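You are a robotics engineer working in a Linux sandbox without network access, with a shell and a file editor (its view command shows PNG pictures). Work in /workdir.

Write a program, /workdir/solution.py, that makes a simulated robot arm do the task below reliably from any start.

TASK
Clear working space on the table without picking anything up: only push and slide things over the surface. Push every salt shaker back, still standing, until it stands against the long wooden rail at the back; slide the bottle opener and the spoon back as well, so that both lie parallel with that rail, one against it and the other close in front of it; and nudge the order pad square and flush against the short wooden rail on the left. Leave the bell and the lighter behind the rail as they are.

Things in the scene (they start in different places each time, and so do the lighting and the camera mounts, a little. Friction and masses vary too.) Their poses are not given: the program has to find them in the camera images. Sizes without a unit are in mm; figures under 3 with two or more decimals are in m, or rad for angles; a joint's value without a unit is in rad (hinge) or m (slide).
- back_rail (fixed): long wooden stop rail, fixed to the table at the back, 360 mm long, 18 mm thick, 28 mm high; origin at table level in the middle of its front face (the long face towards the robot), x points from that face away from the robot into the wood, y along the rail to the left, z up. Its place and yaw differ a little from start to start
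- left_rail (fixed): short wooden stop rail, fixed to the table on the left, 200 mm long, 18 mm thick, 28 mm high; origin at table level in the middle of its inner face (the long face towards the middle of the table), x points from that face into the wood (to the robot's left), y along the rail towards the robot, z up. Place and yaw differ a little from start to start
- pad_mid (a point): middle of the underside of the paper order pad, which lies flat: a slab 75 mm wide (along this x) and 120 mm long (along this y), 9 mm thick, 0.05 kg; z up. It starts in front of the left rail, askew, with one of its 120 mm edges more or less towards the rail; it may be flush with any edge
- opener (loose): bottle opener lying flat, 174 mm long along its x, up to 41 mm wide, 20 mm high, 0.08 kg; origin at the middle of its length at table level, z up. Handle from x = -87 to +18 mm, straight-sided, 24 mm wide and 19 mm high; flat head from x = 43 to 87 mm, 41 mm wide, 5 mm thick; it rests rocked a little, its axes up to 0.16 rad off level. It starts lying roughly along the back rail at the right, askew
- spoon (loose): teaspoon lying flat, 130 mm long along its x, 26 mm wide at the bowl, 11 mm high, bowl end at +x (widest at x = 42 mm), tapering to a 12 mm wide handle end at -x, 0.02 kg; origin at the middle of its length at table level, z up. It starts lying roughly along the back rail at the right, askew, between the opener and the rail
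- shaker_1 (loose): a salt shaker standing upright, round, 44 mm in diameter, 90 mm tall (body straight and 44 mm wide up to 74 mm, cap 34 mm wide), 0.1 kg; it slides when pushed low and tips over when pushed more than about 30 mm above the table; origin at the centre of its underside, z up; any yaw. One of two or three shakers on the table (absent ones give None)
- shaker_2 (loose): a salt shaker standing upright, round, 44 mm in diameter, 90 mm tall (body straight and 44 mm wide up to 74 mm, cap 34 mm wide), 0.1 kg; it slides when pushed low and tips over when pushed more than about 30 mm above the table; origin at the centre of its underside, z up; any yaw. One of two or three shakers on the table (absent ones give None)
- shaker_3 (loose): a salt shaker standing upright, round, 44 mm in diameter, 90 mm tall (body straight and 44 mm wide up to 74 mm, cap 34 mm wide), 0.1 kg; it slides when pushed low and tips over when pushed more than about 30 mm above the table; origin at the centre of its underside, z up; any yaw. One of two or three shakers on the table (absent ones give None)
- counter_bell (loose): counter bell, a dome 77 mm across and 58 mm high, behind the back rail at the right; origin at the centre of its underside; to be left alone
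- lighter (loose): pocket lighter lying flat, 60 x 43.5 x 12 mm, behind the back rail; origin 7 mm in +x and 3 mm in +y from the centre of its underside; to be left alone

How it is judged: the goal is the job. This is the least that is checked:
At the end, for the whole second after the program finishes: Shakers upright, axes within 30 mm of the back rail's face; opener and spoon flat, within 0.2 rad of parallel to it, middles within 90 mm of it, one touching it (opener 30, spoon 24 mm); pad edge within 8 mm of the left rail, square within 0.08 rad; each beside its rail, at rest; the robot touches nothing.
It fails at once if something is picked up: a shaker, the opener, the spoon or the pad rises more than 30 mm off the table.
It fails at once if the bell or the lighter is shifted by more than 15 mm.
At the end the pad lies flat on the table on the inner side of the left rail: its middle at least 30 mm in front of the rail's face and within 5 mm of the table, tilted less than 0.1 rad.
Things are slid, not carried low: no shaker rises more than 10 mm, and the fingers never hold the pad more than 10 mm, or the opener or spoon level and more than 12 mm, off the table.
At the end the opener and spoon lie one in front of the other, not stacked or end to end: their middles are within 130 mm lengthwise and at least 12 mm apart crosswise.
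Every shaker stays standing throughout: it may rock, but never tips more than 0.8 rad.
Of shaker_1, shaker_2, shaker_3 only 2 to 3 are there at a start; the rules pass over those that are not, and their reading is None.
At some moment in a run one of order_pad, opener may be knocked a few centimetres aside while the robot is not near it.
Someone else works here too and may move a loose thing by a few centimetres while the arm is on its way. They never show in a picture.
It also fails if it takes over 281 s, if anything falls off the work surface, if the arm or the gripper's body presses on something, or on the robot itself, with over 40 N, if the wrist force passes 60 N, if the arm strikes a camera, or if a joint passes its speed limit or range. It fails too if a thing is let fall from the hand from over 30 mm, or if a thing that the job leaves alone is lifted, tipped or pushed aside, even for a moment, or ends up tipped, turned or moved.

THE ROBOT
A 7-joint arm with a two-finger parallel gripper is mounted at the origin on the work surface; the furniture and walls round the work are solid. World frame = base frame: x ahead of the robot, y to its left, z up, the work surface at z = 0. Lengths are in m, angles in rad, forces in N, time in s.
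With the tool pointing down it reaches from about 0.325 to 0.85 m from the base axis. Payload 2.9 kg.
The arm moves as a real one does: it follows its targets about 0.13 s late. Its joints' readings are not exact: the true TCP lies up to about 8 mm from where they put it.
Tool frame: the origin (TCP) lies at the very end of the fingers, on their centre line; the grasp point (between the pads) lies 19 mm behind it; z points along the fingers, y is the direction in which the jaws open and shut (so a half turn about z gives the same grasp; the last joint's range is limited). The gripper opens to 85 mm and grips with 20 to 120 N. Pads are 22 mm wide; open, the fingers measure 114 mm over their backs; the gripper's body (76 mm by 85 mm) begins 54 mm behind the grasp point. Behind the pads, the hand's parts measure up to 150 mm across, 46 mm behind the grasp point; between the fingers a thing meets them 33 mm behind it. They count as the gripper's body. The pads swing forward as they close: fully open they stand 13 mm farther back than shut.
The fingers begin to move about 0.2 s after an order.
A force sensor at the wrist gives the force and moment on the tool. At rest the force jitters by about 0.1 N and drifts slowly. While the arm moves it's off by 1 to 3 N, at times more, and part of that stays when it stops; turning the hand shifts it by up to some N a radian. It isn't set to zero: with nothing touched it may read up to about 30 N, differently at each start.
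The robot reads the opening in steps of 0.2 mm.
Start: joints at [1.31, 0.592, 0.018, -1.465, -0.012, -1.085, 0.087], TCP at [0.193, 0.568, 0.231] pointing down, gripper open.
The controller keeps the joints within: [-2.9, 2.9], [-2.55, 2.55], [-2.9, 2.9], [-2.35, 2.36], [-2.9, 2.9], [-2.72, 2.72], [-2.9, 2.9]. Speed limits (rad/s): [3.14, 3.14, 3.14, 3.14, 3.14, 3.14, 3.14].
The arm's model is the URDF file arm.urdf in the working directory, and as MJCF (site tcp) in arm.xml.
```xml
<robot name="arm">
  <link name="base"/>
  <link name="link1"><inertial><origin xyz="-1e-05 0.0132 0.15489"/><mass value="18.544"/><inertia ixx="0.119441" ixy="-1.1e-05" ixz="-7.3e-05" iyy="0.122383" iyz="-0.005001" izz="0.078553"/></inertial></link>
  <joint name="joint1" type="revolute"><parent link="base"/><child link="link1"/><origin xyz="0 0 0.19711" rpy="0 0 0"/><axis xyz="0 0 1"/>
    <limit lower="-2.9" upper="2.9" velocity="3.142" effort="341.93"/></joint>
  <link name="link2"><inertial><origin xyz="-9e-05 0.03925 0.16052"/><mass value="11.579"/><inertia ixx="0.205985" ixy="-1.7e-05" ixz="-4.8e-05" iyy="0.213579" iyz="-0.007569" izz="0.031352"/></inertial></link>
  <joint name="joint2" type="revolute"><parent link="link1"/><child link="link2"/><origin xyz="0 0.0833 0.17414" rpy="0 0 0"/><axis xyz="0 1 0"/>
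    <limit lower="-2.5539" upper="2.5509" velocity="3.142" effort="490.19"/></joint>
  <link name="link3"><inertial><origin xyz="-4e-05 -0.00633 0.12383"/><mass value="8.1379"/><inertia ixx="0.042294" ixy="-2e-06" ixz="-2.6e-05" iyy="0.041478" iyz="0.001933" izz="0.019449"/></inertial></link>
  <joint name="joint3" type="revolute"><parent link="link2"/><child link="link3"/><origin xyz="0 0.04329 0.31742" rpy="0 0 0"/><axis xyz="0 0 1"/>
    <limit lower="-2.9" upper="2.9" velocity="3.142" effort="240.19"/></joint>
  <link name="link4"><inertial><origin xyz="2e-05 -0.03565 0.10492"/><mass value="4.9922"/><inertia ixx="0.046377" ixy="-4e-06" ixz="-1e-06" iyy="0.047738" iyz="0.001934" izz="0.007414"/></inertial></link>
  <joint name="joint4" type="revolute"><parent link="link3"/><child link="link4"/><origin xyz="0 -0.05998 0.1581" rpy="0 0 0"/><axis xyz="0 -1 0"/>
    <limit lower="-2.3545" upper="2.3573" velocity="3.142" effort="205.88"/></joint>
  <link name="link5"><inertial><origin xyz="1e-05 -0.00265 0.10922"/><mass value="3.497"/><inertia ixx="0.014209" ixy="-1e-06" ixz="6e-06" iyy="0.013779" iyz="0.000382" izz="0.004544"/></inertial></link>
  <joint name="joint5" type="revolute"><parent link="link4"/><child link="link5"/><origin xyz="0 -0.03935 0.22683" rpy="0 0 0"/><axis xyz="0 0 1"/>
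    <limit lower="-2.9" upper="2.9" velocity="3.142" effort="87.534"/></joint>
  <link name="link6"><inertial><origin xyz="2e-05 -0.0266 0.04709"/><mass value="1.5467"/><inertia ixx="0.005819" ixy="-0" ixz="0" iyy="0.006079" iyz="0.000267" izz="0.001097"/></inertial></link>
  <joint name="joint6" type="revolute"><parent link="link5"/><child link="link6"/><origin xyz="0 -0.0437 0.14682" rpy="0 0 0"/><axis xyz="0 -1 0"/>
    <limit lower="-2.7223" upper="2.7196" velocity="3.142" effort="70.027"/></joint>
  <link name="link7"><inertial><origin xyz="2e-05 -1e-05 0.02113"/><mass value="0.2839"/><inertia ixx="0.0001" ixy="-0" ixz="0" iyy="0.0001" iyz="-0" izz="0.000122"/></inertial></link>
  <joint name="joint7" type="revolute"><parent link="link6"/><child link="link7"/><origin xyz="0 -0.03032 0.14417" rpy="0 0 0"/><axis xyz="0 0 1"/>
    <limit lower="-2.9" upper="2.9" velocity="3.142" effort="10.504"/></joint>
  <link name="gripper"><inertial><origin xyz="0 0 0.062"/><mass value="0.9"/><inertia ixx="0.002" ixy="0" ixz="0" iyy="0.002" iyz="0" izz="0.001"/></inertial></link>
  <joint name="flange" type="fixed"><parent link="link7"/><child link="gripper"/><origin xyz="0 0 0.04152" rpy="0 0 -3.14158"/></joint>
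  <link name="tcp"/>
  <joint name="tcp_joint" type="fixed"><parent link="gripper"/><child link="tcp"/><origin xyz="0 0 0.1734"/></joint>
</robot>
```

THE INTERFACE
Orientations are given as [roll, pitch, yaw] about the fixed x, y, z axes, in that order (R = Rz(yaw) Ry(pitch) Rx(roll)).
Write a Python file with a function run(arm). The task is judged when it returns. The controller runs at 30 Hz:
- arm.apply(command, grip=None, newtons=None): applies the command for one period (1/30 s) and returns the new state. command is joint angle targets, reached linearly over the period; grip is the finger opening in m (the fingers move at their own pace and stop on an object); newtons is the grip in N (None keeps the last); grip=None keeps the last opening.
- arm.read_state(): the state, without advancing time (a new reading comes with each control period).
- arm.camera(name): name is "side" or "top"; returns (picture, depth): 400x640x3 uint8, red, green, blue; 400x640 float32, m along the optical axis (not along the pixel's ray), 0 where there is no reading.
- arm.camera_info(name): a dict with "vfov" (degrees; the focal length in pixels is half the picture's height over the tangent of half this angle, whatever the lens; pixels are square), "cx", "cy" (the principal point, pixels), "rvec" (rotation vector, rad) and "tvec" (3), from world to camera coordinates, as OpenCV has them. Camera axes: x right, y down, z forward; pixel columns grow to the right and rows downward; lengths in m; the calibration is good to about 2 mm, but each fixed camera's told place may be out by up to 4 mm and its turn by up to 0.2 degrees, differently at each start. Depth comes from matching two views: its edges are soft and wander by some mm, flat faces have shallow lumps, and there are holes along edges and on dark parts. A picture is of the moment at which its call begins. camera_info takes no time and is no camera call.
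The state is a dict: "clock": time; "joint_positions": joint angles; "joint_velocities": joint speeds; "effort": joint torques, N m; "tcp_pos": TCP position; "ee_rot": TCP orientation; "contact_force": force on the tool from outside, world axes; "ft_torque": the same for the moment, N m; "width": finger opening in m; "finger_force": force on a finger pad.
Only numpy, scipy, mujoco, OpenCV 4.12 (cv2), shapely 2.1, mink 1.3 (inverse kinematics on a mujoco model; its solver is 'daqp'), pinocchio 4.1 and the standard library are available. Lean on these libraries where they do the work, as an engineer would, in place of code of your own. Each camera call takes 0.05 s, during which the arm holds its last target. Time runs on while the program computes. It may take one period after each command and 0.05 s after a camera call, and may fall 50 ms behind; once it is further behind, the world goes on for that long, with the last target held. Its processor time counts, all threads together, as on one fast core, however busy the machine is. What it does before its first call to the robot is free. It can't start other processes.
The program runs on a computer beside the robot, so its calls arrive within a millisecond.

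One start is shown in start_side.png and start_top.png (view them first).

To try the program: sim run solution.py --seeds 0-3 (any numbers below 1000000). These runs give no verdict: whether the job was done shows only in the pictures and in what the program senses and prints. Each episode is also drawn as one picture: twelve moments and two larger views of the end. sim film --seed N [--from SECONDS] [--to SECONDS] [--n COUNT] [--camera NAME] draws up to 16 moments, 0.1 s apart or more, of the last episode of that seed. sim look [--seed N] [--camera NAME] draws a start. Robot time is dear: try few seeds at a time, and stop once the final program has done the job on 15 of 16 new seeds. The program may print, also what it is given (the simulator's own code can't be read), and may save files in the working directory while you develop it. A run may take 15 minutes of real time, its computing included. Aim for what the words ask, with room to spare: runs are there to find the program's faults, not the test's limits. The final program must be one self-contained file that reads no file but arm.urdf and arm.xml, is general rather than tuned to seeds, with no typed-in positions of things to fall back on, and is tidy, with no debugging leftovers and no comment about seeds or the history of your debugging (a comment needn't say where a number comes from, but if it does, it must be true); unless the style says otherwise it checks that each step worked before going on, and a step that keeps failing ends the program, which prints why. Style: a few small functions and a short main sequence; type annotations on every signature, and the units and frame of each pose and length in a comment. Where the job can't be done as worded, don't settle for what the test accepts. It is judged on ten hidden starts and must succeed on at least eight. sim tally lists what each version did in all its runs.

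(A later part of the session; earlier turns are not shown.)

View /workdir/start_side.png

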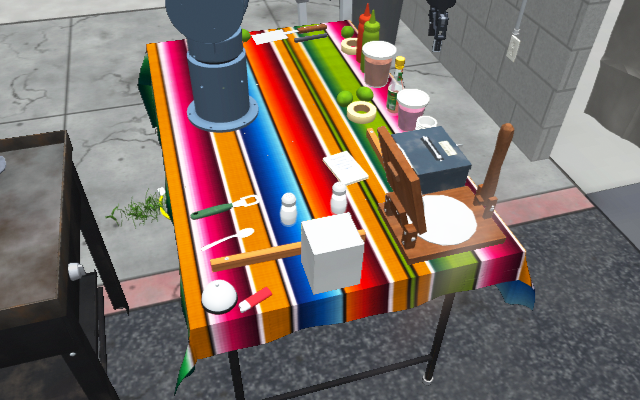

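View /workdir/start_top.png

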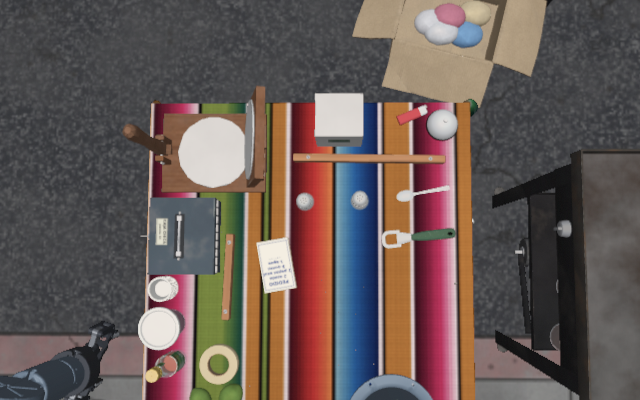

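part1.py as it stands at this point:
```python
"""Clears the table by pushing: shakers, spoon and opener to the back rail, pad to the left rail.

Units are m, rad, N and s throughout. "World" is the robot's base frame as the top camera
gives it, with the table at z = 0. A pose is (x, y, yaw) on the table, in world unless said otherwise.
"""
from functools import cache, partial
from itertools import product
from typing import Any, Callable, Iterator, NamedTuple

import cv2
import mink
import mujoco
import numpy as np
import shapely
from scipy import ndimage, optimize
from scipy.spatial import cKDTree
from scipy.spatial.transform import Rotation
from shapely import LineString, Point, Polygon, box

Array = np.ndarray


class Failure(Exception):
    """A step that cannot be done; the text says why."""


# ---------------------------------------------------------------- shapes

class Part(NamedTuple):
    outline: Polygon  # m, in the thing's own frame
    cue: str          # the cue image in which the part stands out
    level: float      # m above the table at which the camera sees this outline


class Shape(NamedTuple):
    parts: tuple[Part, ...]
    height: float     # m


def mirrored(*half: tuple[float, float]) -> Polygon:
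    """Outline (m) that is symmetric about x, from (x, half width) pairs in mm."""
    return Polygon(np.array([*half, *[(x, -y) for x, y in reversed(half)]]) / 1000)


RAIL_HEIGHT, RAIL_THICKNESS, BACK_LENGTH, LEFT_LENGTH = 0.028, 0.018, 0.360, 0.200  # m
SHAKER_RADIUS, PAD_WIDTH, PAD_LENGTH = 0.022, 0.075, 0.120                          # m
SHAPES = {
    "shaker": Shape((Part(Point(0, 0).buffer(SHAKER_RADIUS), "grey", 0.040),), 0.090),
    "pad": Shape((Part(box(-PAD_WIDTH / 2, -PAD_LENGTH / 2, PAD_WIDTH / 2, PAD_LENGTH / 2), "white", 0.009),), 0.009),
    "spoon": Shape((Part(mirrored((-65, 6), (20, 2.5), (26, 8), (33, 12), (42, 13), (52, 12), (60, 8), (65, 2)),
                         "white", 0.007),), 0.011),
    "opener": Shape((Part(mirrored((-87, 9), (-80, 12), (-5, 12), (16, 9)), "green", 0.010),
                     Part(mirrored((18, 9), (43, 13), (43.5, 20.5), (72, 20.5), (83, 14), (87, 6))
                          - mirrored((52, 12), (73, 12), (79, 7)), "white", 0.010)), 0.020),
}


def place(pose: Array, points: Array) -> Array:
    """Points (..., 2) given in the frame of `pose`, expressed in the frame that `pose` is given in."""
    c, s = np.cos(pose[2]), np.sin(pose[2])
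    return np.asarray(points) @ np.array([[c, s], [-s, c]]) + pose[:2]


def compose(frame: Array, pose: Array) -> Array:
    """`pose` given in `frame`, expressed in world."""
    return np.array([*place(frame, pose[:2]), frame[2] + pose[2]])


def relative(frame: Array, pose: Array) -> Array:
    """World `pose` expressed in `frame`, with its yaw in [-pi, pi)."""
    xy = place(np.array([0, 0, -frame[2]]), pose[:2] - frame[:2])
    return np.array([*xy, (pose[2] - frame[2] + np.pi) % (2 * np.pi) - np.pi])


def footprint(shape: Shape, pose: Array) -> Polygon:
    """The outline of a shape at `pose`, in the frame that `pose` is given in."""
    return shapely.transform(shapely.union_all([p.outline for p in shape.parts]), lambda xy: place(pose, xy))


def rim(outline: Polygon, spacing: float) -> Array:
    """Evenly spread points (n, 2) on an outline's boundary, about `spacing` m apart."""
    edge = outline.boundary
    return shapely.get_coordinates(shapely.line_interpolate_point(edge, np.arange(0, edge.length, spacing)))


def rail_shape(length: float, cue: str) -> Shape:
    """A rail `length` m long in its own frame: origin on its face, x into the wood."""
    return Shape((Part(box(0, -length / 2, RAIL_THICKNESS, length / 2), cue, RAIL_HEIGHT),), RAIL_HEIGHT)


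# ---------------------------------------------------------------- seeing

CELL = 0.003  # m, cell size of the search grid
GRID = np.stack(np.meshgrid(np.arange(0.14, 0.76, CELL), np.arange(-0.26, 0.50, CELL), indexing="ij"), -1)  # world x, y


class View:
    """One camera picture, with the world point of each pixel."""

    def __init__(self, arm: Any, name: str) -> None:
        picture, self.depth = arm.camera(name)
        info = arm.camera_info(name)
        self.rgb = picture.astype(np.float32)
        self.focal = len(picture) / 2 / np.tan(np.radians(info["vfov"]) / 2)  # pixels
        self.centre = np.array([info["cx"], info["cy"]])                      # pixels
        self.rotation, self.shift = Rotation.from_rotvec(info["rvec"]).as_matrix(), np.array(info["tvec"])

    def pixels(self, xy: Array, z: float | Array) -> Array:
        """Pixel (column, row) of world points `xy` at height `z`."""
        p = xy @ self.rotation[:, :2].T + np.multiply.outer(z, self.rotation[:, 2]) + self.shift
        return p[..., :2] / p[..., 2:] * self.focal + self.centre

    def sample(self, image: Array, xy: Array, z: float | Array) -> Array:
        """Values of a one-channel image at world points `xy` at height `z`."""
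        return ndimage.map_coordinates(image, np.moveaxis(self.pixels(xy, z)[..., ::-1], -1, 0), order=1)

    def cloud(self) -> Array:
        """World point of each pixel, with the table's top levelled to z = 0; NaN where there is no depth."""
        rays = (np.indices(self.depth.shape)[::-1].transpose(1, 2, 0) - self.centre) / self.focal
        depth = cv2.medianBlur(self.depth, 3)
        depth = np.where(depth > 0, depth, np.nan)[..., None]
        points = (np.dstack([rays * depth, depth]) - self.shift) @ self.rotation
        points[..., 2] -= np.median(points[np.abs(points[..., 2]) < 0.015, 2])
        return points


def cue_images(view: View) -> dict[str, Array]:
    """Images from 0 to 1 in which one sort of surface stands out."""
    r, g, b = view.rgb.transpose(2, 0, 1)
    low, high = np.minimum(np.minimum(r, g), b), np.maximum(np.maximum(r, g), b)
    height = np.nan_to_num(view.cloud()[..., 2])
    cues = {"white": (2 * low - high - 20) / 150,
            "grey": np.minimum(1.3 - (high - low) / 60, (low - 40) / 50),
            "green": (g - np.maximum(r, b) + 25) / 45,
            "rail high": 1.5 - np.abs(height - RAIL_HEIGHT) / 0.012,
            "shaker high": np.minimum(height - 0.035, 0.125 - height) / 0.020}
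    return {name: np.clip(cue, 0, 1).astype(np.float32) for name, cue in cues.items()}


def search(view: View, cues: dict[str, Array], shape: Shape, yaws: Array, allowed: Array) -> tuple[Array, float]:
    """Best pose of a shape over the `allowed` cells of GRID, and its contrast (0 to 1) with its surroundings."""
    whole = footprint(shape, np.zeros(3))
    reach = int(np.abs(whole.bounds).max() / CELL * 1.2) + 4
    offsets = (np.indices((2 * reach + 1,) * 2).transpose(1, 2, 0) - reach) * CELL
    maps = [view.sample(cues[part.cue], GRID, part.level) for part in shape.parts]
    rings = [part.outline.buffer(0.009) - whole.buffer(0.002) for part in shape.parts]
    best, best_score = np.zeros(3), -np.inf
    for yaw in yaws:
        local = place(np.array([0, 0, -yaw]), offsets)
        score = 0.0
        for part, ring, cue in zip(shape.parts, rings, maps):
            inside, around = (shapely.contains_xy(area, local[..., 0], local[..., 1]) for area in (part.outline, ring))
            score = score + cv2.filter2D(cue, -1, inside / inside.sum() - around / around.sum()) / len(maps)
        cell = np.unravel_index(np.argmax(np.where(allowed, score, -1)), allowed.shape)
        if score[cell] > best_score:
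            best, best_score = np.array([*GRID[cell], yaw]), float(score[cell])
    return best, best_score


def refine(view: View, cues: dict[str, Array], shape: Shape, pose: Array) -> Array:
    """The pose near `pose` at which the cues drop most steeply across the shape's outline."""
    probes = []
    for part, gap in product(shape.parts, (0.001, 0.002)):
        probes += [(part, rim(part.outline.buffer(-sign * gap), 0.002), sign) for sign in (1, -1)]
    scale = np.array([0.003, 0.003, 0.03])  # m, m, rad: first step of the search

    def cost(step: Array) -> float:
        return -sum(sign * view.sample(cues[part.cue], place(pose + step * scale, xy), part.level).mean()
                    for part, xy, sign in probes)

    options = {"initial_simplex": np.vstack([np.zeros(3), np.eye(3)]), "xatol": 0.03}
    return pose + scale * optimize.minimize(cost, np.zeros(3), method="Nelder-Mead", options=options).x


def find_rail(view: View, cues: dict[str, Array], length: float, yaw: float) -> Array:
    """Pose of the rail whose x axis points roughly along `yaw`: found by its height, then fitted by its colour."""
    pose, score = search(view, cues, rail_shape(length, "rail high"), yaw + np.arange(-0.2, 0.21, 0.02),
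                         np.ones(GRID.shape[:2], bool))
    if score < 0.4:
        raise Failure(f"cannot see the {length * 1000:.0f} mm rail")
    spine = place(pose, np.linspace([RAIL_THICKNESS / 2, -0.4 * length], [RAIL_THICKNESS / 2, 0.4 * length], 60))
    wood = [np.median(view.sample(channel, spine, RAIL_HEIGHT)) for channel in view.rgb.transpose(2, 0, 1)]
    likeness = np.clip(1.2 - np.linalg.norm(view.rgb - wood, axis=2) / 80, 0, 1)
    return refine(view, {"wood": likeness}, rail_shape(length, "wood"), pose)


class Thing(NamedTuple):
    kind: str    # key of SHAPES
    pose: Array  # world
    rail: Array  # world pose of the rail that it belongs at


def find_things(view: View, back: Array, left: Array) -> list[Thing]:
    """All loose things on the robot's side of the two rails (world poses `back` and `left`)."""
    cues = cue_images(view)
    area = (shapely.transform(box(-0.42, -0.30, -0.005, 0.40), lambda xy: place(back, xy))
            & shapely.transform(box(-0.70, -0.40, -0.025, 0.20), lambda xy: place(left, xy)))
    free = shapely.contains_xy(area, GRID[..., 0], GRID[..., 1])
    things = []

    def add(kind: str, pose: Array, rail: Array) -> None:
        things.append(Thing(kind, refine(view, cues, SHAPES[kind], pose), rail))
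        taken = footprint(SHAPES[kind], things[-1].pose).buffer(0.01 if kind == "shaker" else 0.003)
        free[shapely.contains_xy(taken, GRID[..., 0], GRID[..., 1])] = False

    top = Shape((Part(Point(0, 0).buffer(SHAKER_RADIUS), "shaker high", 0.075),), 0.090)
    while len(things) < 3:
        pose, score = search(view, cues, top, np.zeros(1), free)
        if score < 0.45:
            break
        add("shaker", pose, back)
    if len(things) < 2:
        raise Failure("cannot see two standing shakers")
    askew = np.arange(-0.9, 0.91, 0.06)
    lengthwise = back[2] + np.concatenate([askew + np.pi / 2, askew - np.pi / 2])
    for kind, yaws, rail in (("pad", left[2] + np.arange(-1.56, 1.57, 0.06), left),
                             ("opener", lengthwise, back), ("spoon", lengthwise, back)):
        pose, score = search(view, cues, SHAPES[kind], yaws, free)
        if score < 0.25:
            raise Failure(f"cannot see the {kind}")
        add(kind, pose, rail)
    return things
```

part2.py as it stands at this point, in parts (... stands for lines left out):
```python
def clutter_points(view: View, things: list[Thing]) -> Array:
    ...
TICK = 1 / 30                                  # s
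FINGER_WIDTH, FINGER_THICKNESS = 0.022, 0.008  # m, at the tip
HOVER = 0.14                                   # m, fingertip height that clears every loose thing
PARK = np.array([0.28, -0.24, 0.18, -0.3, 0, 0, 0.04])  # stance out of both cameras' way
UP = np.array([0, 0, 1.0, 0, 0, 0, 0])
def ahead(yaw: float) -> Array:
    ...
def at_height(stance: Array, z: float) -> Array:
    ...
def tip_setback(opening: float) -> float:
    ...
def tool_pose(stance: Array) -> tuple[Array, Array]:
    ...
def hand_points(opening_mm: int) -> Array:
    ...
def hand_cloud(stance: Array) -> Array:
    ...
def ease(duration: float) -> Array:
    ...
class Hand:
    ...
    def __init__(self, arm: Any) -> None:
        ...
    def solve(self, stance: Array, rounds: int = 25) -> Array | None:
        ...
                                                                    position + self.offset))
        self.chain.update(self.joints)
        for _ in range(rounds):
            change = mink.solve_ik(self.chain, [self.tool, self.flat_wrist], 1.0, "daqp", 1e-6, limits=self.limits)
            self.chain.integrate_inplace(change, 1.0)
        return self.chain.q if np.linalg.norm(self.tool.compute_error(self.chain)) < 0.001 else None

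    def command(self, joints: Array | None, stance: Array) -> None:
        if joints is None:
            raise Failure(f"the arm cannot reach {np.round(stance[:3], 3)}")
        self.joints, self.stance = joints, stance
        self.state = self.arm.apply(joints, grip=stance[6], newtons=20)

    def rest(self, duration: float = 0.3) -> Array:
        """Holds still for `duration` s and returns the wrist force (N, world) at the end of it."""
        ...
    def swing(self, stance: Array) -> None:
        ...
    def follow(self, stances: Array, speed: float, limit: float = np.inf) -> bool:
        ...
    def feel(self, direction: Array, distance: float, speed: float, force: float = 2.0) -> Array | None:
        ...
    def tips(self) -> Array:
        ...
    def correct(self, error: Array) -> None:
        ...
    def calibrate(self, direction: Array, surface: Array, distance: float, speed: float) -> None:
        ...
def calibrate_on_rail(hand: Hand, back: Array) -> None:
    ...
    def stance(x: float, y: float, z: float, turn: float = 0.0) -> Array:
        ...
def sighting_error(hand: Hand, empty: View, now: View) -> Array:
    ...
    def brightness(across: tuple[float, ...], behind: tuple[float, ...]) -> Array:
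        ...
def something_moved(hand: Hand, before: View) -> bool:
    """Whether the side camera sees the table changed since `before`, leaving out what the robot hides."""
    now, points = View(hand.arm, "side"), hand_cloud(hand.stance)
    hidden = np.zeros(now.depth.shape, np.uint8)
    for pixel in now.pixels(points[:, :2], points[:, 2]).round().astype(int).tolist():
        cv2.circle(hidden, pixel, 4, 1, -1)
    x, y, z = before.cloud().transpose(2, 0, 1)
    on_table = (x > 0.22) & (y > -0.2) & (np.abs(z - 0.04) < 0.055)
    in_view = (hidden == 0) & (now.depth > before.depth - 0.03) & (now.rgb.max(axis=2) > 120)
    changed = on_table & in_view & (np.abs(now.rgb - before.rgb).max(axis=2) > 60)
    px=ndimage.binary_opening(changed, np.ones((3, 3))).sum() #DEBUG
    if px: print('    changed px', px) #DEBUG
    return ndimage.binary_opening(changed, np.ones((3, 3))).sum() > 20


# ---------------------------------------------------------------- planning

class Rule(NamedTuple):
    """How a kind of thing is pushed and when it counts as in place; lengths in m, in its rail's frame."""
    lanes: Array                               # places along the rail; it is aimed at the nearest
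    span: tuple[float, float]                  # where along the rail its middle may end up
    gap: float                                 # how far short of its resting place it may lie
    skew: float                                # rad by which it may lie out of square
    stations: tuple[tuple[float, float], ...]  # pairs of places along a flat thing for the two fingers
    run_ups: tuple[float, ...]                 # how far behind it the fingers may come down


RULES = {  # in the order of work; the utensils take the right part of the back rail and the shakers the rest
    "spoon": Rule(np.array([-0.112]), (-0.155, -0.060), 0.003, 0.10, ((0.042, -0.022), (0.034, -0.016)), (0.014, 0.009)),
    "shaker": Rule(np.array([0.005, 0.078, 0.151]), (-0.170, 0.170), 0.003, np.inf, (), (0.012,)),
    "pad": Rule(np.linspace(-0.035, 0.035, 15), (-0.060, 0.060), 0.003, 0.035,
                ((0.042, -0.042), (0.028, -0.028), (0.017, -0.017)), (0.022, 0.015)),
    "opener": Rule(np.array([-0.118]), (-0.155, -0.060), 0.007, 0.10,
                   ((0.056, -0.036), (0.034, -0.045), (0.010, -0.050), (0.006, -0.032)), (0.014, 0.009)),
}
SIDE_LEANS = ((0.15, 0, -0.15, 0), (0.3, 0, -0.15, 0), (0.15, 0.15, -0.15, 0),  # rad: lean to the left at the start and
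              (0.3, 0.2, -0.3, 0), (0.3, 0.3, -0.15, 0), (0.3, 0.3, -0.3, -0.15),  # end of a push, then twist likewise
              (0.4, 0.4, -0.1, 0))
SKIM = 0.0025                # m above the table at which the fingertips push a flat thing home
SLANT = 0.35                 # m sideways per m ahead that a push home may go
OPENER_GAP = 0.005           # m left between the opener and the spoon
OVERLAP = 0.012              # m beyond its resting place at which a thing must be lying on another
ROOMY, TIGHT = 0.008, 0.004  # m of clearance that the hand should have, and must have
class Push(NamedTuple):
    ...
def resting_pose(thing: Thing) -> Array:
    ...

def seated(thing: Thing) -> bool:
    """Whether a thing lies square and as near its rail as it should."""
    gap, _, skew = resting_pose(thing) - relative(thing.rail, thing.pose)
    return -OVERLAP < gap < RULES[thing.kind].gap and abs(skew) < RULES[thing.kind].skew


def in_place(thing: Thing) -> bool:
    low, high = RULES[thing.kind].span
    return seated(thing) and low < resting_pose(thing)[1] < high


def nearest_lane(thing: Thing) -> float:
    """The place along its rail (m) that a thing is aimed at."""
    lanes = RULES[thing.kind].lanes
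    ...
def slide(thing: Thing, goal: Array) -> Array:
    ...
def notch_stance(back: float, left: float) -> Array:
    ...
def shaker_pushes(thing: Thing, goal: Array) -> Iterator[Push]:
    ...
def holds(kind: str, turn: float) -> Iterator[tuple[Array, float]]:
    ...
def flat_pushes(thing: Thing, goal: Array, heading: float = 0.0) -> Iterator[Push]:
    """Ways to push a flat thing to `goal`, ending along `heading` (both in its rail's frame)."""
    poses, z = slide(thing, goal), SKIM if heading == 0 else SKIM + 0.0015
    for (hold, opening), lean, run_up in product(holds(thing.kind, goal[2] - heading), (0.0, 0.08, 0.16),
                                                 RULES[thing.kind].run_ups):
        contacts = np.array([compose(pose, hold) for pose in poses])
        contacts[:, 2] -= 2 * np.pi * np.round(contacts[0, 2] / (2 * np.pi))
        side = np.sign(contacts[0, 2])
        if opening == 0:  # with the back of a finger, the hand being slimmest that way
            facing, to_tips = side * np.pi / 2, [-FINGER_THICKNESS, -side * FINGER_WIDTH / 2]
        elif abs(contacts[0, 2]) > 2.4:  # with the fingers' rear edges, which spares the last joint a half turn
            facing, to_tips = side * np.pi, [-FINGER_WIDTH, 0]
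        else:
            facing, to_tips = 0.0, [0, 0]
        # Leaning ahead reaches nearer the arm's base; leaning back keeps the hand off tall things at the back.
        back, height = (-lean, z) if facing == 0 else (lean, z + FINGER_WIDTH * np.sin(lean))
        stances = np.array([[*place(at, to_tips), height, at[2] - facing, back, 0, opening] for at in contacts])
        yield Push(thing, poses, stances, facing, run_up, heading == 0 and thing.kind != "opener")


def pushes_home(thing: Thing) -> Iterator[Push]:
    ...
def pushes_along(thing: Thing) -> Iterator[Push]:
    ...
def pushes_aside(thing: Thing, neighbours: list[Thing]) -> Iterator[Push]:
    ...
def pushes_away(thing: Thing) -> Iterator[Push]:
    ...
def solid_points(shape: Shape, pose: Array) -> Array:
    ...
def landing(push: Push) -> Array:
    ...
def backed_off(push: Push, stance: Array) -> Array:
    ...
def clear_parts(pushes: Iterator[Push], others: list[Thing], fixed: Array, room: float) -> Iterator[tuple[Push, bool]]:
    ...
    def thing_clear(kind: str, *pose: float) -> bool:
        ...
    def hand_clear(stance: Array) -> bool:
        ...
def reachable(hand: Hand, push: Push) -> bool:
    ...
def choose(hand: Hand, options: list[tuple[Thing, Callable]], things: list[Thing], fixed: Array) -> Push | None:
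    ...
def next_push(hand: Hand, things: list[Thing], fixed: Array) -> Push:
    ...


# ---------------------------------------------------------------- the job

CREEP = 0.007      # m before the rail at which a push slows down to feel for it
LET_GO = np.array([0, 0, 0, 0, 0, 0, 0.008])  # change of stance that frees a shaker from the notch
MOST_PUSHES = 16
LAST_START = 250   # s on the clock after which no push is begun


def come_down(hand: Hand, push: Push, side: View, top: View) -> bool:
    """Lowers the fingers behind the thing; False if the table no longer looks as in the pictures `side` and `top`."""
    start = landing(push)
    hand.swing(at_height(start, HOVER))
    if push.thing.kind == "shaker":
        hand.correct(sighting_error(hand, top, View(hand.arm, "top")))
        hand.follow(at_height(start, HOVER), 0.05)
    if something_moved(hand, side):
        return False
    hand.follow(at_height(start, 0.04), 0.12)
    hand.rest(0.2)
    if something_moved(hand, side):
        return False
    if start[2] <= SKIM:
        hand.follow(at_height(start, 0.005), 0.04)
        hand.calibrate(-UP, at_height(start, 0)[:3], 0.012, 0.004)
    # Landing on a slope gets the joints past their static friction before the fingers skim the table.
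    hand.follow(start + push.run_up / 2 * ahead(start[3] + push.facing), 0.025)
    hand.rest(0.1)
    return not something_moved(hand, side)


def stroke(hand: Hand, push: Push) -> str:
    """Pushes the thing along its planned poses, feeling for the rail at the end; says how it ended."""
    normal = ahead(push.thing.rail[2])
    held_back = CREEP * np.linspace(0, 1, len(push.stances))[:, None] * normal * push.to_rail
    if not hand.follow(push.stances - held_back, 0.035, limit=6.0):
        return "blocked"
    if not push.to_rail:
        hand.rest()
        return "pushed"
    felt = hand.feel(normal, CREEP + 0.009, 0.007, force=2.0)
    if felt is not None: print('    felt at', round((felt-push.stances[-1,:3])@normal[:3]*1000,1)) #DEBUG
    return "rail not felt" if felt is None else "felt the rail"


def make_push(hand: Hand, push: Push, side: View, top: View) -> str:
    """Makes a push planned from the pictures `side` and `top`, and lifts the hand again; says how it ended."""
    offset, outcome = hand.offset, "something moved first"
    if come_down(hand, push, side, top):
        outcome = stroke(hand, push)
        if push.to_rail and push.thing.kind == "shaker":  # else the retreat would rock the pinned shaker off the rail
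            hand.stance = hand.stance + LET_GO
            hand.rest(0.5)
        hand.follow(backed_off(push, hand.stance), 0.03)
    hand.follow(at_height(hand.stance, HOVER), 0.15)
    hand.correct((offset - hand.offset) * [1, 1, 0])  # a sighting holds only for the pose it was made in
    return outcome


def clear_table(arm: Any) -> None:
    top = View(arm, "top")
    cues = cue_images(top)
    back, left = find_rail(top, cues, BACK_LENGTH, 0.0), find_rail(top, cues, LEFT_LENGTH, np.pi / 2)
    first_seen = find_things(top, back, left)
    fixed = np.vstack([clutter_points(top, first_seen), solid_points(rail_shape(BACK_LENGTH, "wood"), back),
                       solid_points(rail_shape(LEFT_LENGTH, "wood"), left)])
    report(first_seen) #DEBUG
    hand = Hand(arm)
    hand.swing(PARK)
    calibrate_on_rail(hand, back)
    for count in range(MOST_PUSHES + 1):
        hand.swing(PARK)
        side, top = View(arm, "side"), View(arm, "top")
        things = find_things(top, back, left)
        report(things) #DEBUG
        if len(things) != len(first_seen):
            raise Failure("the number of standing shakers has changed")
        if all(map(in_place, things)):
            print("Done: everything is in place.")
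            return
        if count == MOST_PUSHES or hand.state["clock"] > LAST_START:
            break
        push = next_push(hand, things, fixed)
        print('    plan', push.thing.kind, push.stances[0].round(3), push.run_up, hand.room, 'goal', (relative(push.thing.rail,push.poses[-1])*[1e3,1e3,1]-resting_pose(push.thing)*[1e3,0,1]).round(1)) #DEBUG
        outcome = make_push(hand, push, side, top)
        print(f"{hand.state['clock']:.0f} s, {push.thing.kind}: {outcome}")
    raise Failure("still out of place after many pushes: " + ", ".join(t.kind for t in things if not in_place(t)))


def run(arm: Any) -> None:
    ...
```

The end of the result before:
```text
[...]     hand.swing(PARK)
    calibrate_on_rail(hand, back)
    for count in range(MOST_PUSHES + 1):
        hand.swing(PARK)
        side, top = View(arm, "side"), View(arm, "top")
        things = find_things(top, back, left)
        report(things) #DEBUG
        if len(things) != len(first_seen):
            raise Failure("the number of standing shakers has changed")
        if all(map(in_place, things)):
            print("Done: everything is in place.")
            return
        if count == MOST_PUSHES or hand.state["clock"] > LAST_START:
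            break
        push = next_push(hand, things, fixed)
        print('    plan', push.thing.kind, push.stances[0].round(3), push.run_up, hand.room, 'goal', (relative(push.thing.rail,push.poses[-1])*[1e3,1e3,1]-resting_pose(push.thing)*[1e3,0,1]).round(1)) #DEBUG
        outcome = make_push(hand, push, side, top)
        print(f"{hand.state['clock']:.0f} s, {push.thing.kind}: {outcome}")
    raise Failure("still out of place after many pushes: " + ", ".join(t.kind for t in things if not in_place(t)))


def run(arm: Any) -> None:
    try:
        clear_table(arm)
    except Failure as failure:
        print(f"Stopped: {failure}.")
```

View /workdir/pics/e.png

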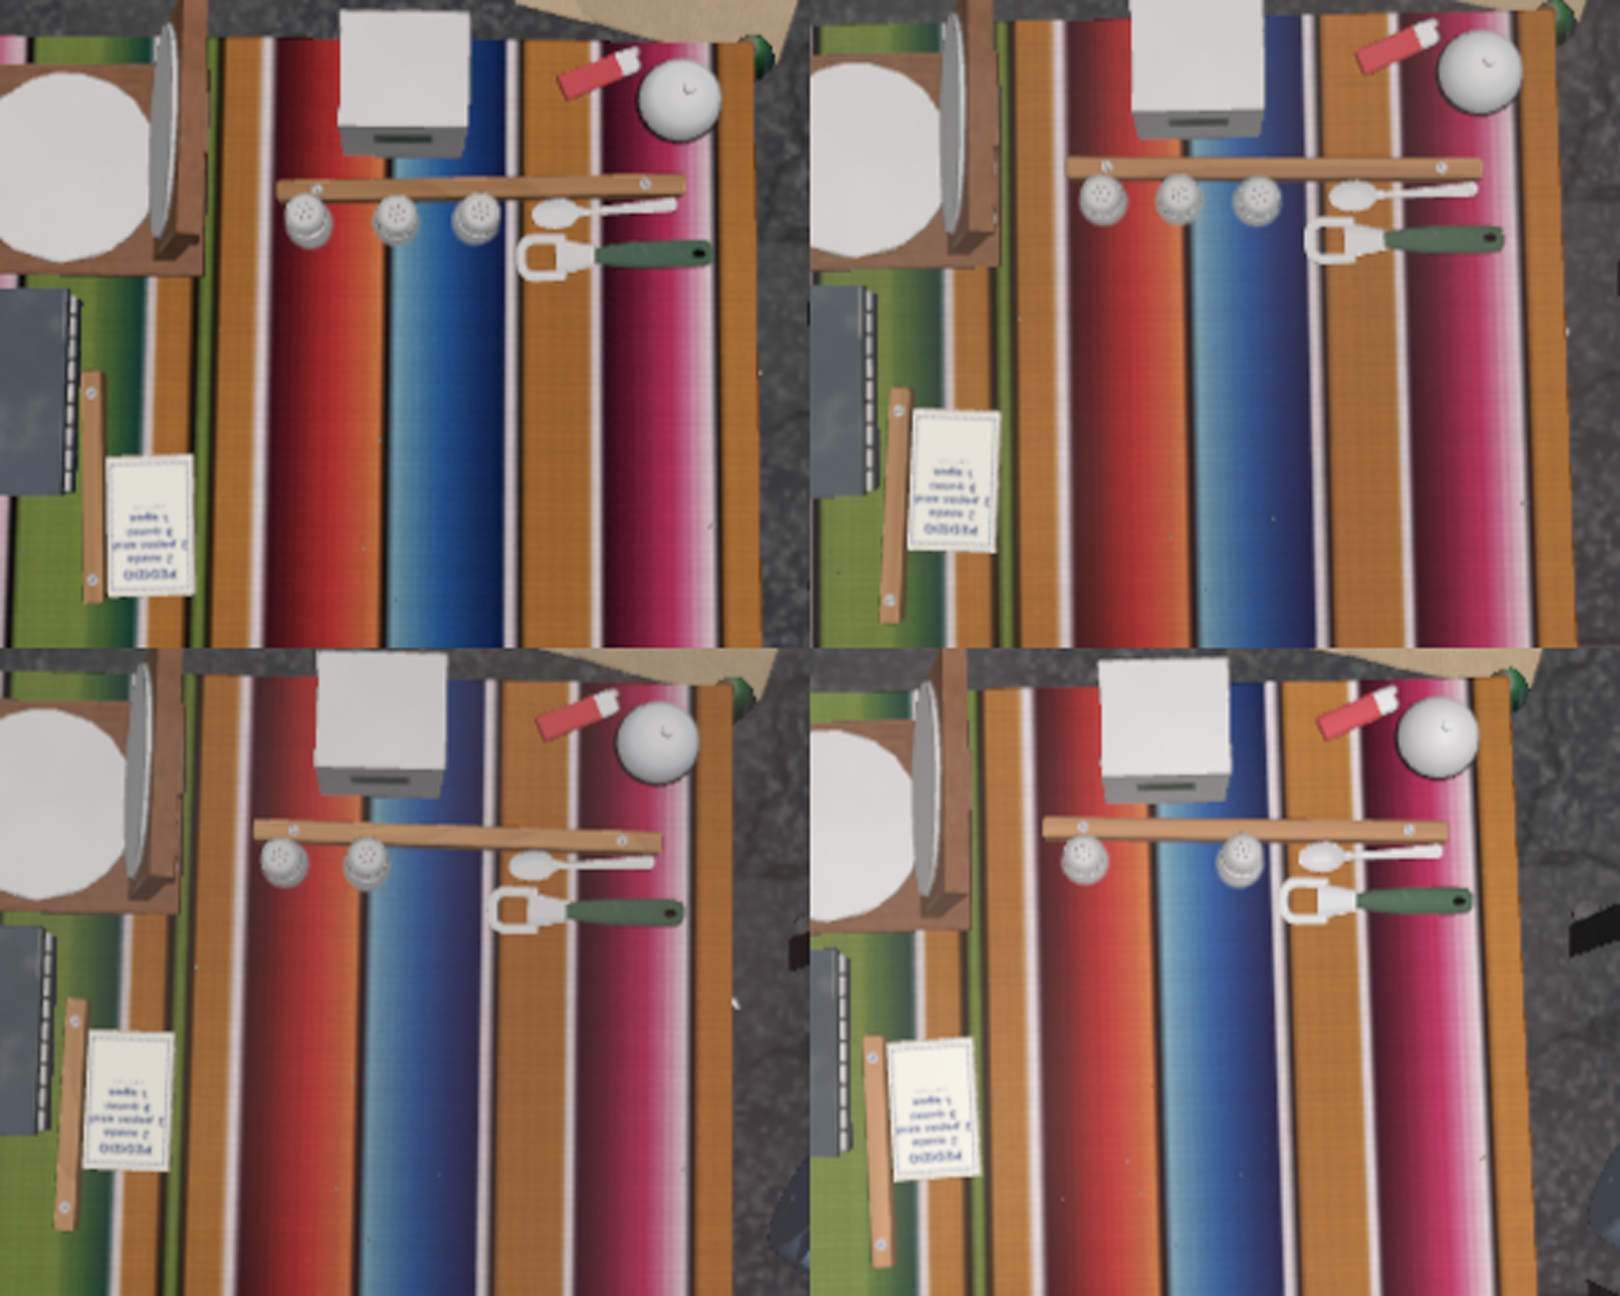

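```bash
cd /workdir; python - <<'E'
s=open('part1.py').read()+open('part2.py').read()
def rep(a,b):
    global s
    assert a in s,a
    s=s.replace(a,b)
rep('''def footprint(shape: Shape, pose: Array) -> Polygon:
    """The outline of a shape at `pose`, in the frame that `pose` is given in."""
    return shapely.transform(shapely.union_all([p.outline for p in shape.parts]), lambda xy: place(pose, xy))
''','''def placed(pose: Array, outline: Polygon) -> Polygon:
    """An outline given in the frame of `pose`, expressed in the frame that `pose` is given in."""
    return shapely.transform(outline, partial(place, pose))


def footprint(shape: Shape, pose: Array) -> Polygon:
    """The outline of a shape at `pose`, in the frame that `pose` is given in."""
    return placed(pose, shapely.union_all([part.outline for part in shape.parts]))
''')
a=s.index('    area = (shapely.tr');b=s.index('    free = shapely')
s=s[:a]+'''    area = placed(back, box(-0.42, -0.30, -0.005, 0.40)) & placed(left, box(-0.70, -0.40, -0.025, 0.20))  # m
'''+s[b:]
rep('''    def command(self, joints: Array | None, stance: Array) -> None:
''','''    def command(self, joints: Array | None, stance: Array) -> None:
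        """Applies for one control period the joint angles (rad) that were solved for `stance`."""
''')
rep('''def in_place(thing: Thing) -> bool:
''','''def in_place(thing: Thing) -> bool:
    """Whether a thing is seated, and at the right stretch of its rail."""
''')
rep("(0.0, 0.08, 0.16)","(0.0, 0.08, 0.16, 0.26)")
rep("(-0.170, 0.170), 0.003,","(-0.170, 0.170), 0.0025,")
rep("LAST_START = 250 ","LAST_START = 245 ")
a=s.index('def come_down');b=s.index('def stroke')
s=s[:a]+'''class Look(NamedTuple):
    """What the cameras saw with the arm out of their way."""
    side: View
    top: View
    things: list[Thing]


def look(hand: Hand, back: Array, left: Array, count: int) -> Look:
    """Parks the arm and finds all `count` loose things, given the rails' world poses."""
    hand.swing(PARK)
    for _ in range(3):
        side, top = View(hand.arm, "side"), View(hand.arm, "top")
        try:
            things = find_things(top, back, left)
            report(things) #DEBUG
            if len(things) == count:
                return Look(side, top, things)
            trouble = Failure("the number of standing shakers has changed")
        except Failure as failure:
            trouble = failure
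    raise trouble


def come_down(hand: Hand, push: Push, seen: Look) -> None:
    """Lowers the fingers behind the thing, making sure on the way that the table is still as it was `seen`."""
    def check_unmoved() -> None:
        if something_moved(hand, seen.side):
            raise Failure("something has moved")

    start = landing(push)
    hand.swing(at_height(start, HOVER))
    if push.thing.kind == "shaker":
        hand.correct(sighting_error(hand, seen.top, View(hand.arm, "top")))
        hand.follow(at_height(start, HOVER), 0.05)
    check_unmoved()
    hand.follow(at_height(start, 0.04 if push.thing.kind == "shaker" else 0.025), 0.12)
    hand.rest(0.2)
    check_unmoved()
    if start[2] <= SKIM:
        if hand.feel(-UP, 0.020, 0.011) is not None:
            raise Failure("something is under the fingers")
        hand.calibrate(-UP, at_height(start, 0)[:3], 0.012, 0.004)
    # Landing on a slope gets the joints past their static friction before the fingers skim the table.
    if not hand.follow(start + push.run_up / 2 * ahead(start[3] + push.facing), 0.02, limit=5.0):
        raise Failure("something is under the fingers")
    hand.rest(0.1)
    check_unmoved()


'''+s[b:]
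a=s.index('def make_push');b=s.index('def run(')
s=s[:a]+'''def make_push(hand: Hand, push: Push, seen: Look) -> str:
    """Makes a push that was planned from what was `seen`, and lifts the hand again; says how it ended."""
    offset = hand.offset
    try:
        come_down(hand, push, seen)
        outcome = stroke(hand, push)
        if push.to_rail and push.thing.kind == "shaker":  # else the retreat would rock the pinned shaker off the rail
            hand.stance = hand.stance + LET_GO
            hand.rest(0.5)
        hand.follow(backed_off(push, hand.stance), 0.03)
    except Failure as failure:
        outcome = f"broken off, {failure}"
    hand.follow(at_height(hand.stance, HOVER), 0.15)
    hand.correct((offset - hand.offset) * [1, 1, 0])  # a sighting holds only for the pose it was made in
    return outcome


def survey(arm: Any) -> tuple[Array, Array, Array, int]:
    """World poses of the back and left rails, world points (n, 3) on all that is fixed, and the loose things' number."""
    top = View(arm, "top")
    cues = cue_images(top)
    back, left = find_rail(top, cues, BACK_LENGTH, 0.0), find_rail(top, cues, LEFT_LENGTH, np.pi / 2)
    things = find_things(top, back, left)
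    fixed = np.vstack([clutter_points(top, things), solid_points(rail_shape(BACK_LENGTH, "wood"), back),
                       solid_points(rail_shape(LEFT_LENGTH, "wood"), left)])
    return back, left, fixed, len(things)


def clear_table(arm: Any) -> None:
    """Looks, pushes one thing and looks again, until everything is seen to be in place."""
    back, left, fixed, count = survey(arm)
    hand = Hand(arm)
    hand.swing(PARK)
    calibrate_on_rail(hand, back)
    seen, pushes = look(hand, back, left, count), 0
    while astray := [thing.kind for thing in seen.things if not in_place(thing)]:
        if pushes == MOST_PUSHES or hand.state["clock"] > LAST_START:
            raise Failure(f"still out of place after {pushes} pushes: " + ", ".join(astray))
        push = next_push(hand, seen.things, fixed)
        outcome = make_push(hand, push, seen)
        print(f"{hand.state['clock']:.0f} s, {push.thing.kind}: {outcome}")
        seen, pushes = look(hand, back, left, count), pushes + 1
    print("Done. Seen from their rails (distance of the middle, angle off square):", *map(describe, seen.things))


def describe(thing: Thing) -> str:
    x, _, yaw = relative(thing.rail, thing.pose)
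    return f"{thing.kind} {-1000 * x:.0f} mm {abs(yaw - resting_pose(thing)[2]):.2f} rad;"


'''+s[b:]
a=s.index('def describe');b=s.index('def run(');d=s[a:b];s=s[:a]+s[b:]
d=d.replace('-> str:\n','-> str:\n    """Where a thing lies in its rail\'s frame, for the closing message."""\n')
rep('def clear_table',d+'def clear_table')
open('full.py','w').write(s)
E
cat full.py dbg.py > dev.py
cat full.py dbg.py > exp.py; cat >> exp.py <<'E'
def run(arm):
    back, left, fixed, count = survey(arm);hand=Hand(arm);hand.swing(PARK);calibrate_on_rail(hand,back)
    def go(kind,fn,lane=None):
        seen=look(hand,back,left,count);t=next(x for x in seen.things if x.kind==kind);old=RULES[kind]
        if lane is not None: RULES[kind]=old._replace(lanes=np.array([resting_pose(t)[1]+lane]))
        p=choose(hand,[(t,fn)],seen.things,fixed);RULES[kind]=old
        print(kind,fn.__name__,lane,p and (p.stances[0].round(3),round(p.facing,2),make_push(hand,p,seen)))
    go('opener',pushes_away);go('opener',pushes_away);go('opener',pushes_along,.04);go('opener',pushes_along,-.04);go('spoon',pushes_home);go('opener',pushes_home)
    go('opener',pushes_along,.025);go('pad',pushes_home);go('pad',pushes_along,-.05);go('pad',pushes_along,.05);look(hand,back,left,count)
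E
sim run exp.py --seeds 4
```

```text
seed 4: ran (150.38 s, 9.23 s of it while the program computed)
  peaks (forces smoothed over 0.04 s; joint_speed as a share of its limit): {'wrist_N': 12.03, 'joint_speed': 0.45}
  printed:
        calib [-0. -0. -1.] 2.0
        calib [ 1. -0.  0.] -1.5
        calib [0. 1. 0.] -11.2
        op 119.2 -134 -0.041 | pa 72.3 -23 0.003 | sh 75.8 12 0.000 | sh 105.3 137 0.000 | sp 54.2 -115 0.106
    opener pushes_away None (array([ 0.462, -0.058,  0.004, -0.178,  0.   ,  0.   ,  0.084]), np.float64(3.14), 'pushed')
        op 157.2 -134 0.005 | pa 72.3 -23 0.003 | sh 75.8 12 0.000 | sh 105.2 137 0.000 | sp 54.2 -115 0.106
    opener pushes_away None (array([ 0.424, -0.055,  0.004, -0.132,  0.   ,  0.   ,  0.084]), np.float64(3.14), 'pushed')
        op 194.7 -134 0.013 | pa 72.3 -22 0.003 | sh 75.8 12 0.000 | sh 105.3 137 0.000 | sp 54.2 -115 0.106
    opener pushes_along 0.04 (array([ 0.356, -0.156,  0.004, -0.032,  0.   ,  0.   ,  0.   ]), np.float64(1.57), 'pushed')
        op 195.3 -95 0.013 | pa 72.3 -23 0.003 | sh 75.8 12 0.000 | sh 105.3 137 0.000 | sp 54.2 -115 0.106
    opener pushes_along -0.04 (array([ 0.363,  0.073,  0.004, -0.032,  0.   ,  0.   ,  0.   ]), np.float64(-1.57), 'pushed')
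        op 195.8 -140 -0.005 | pa 72.3 -23 0.003 | sh 75.8 12 0.000 | sh 105.2 137 0.000 | sp 54.2 -115 0.106
        calib [-0. -0. -1.] -0.6
        felt at 3.8
    spoon pushes_home None (array([ 0.519, -0.039,  0.002,  0.195, -0.   ,  0.   ,  0.057]), 0.0, 'felt the rail')
        op 195.8 -140 -0.005 | pa 72.3 -23 0.003 | sh 75.9 12 0.000 | sh 105.2 137 0.000 | sp -3.1 -110 0.065
        calib [-0. -0. -1.] -0.5
    opener pushes_home None (array([ 0.331, -0.056,  0.002,  0.043, -0.16 ,  0.   ,  0.084]), 0.0, 'pushed')
        op -0.3 -118 0.017 | pa 72.3 -22 0.003 | sh 75.8 12 0.000 | sh 105.3 137 0.000 | sp -3.1 -110 0.065
    opener pushes_along 0.025 (array([ 0.552, -0.148,  0.004, -0.028,  0.   ,  0.   ,  0.   ]), np.float64(1.57), 'pushed')
        op 3.4 -95 0.058 | pa 72.3 -23 0.003 | sh 75.8 12 0.000 | sh 105.3 137 0.000 | sp -3.1 -110 0.065
        calib [-0. -0. -1.] -0.2
        felt at 0.6
    pad pushes_home None (array([ 0.359,  0.228,  0.002,  1.539, -0.   ,  0.   ,  0.076]), 0.0, 'felt the rail')
        op 3.4 -95 0.058 | pa 0.2 -23 -0.003 | sh 75.8 12 0.000 | sh 105.2 137 0.000 | sp -3.2 -110 0.065
    pad pushes_along -0.05 (array([ 0.304,  0.34 ,  0.004, -0.037, -0.   ,  0.   ,  0.026]), 0.0, 'pushed')
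        op 3.4 -95 0.058 | pa 1.0 -70 0.014 | sh 75.9 12 0.000 | sh 105.3 137 0.000 | sp -3.1 -110 0.065
    pad pushes_along 0.05 (array([ 0.492,  0.334,  0.01 , -0.021,  0.26 ,  0.   ,  0.026]), np.float64(3.14), 'pushed')
        op 3.4 -95 0.058 | pa 3.1 -16 0.022 | sh 75.8 12 0.000 | sh 105.3 137 0.000 | sp -3.1 -110 0.065
seed 4 drawn, picture: /workdir/pics/film_61_4.png
1 run
```

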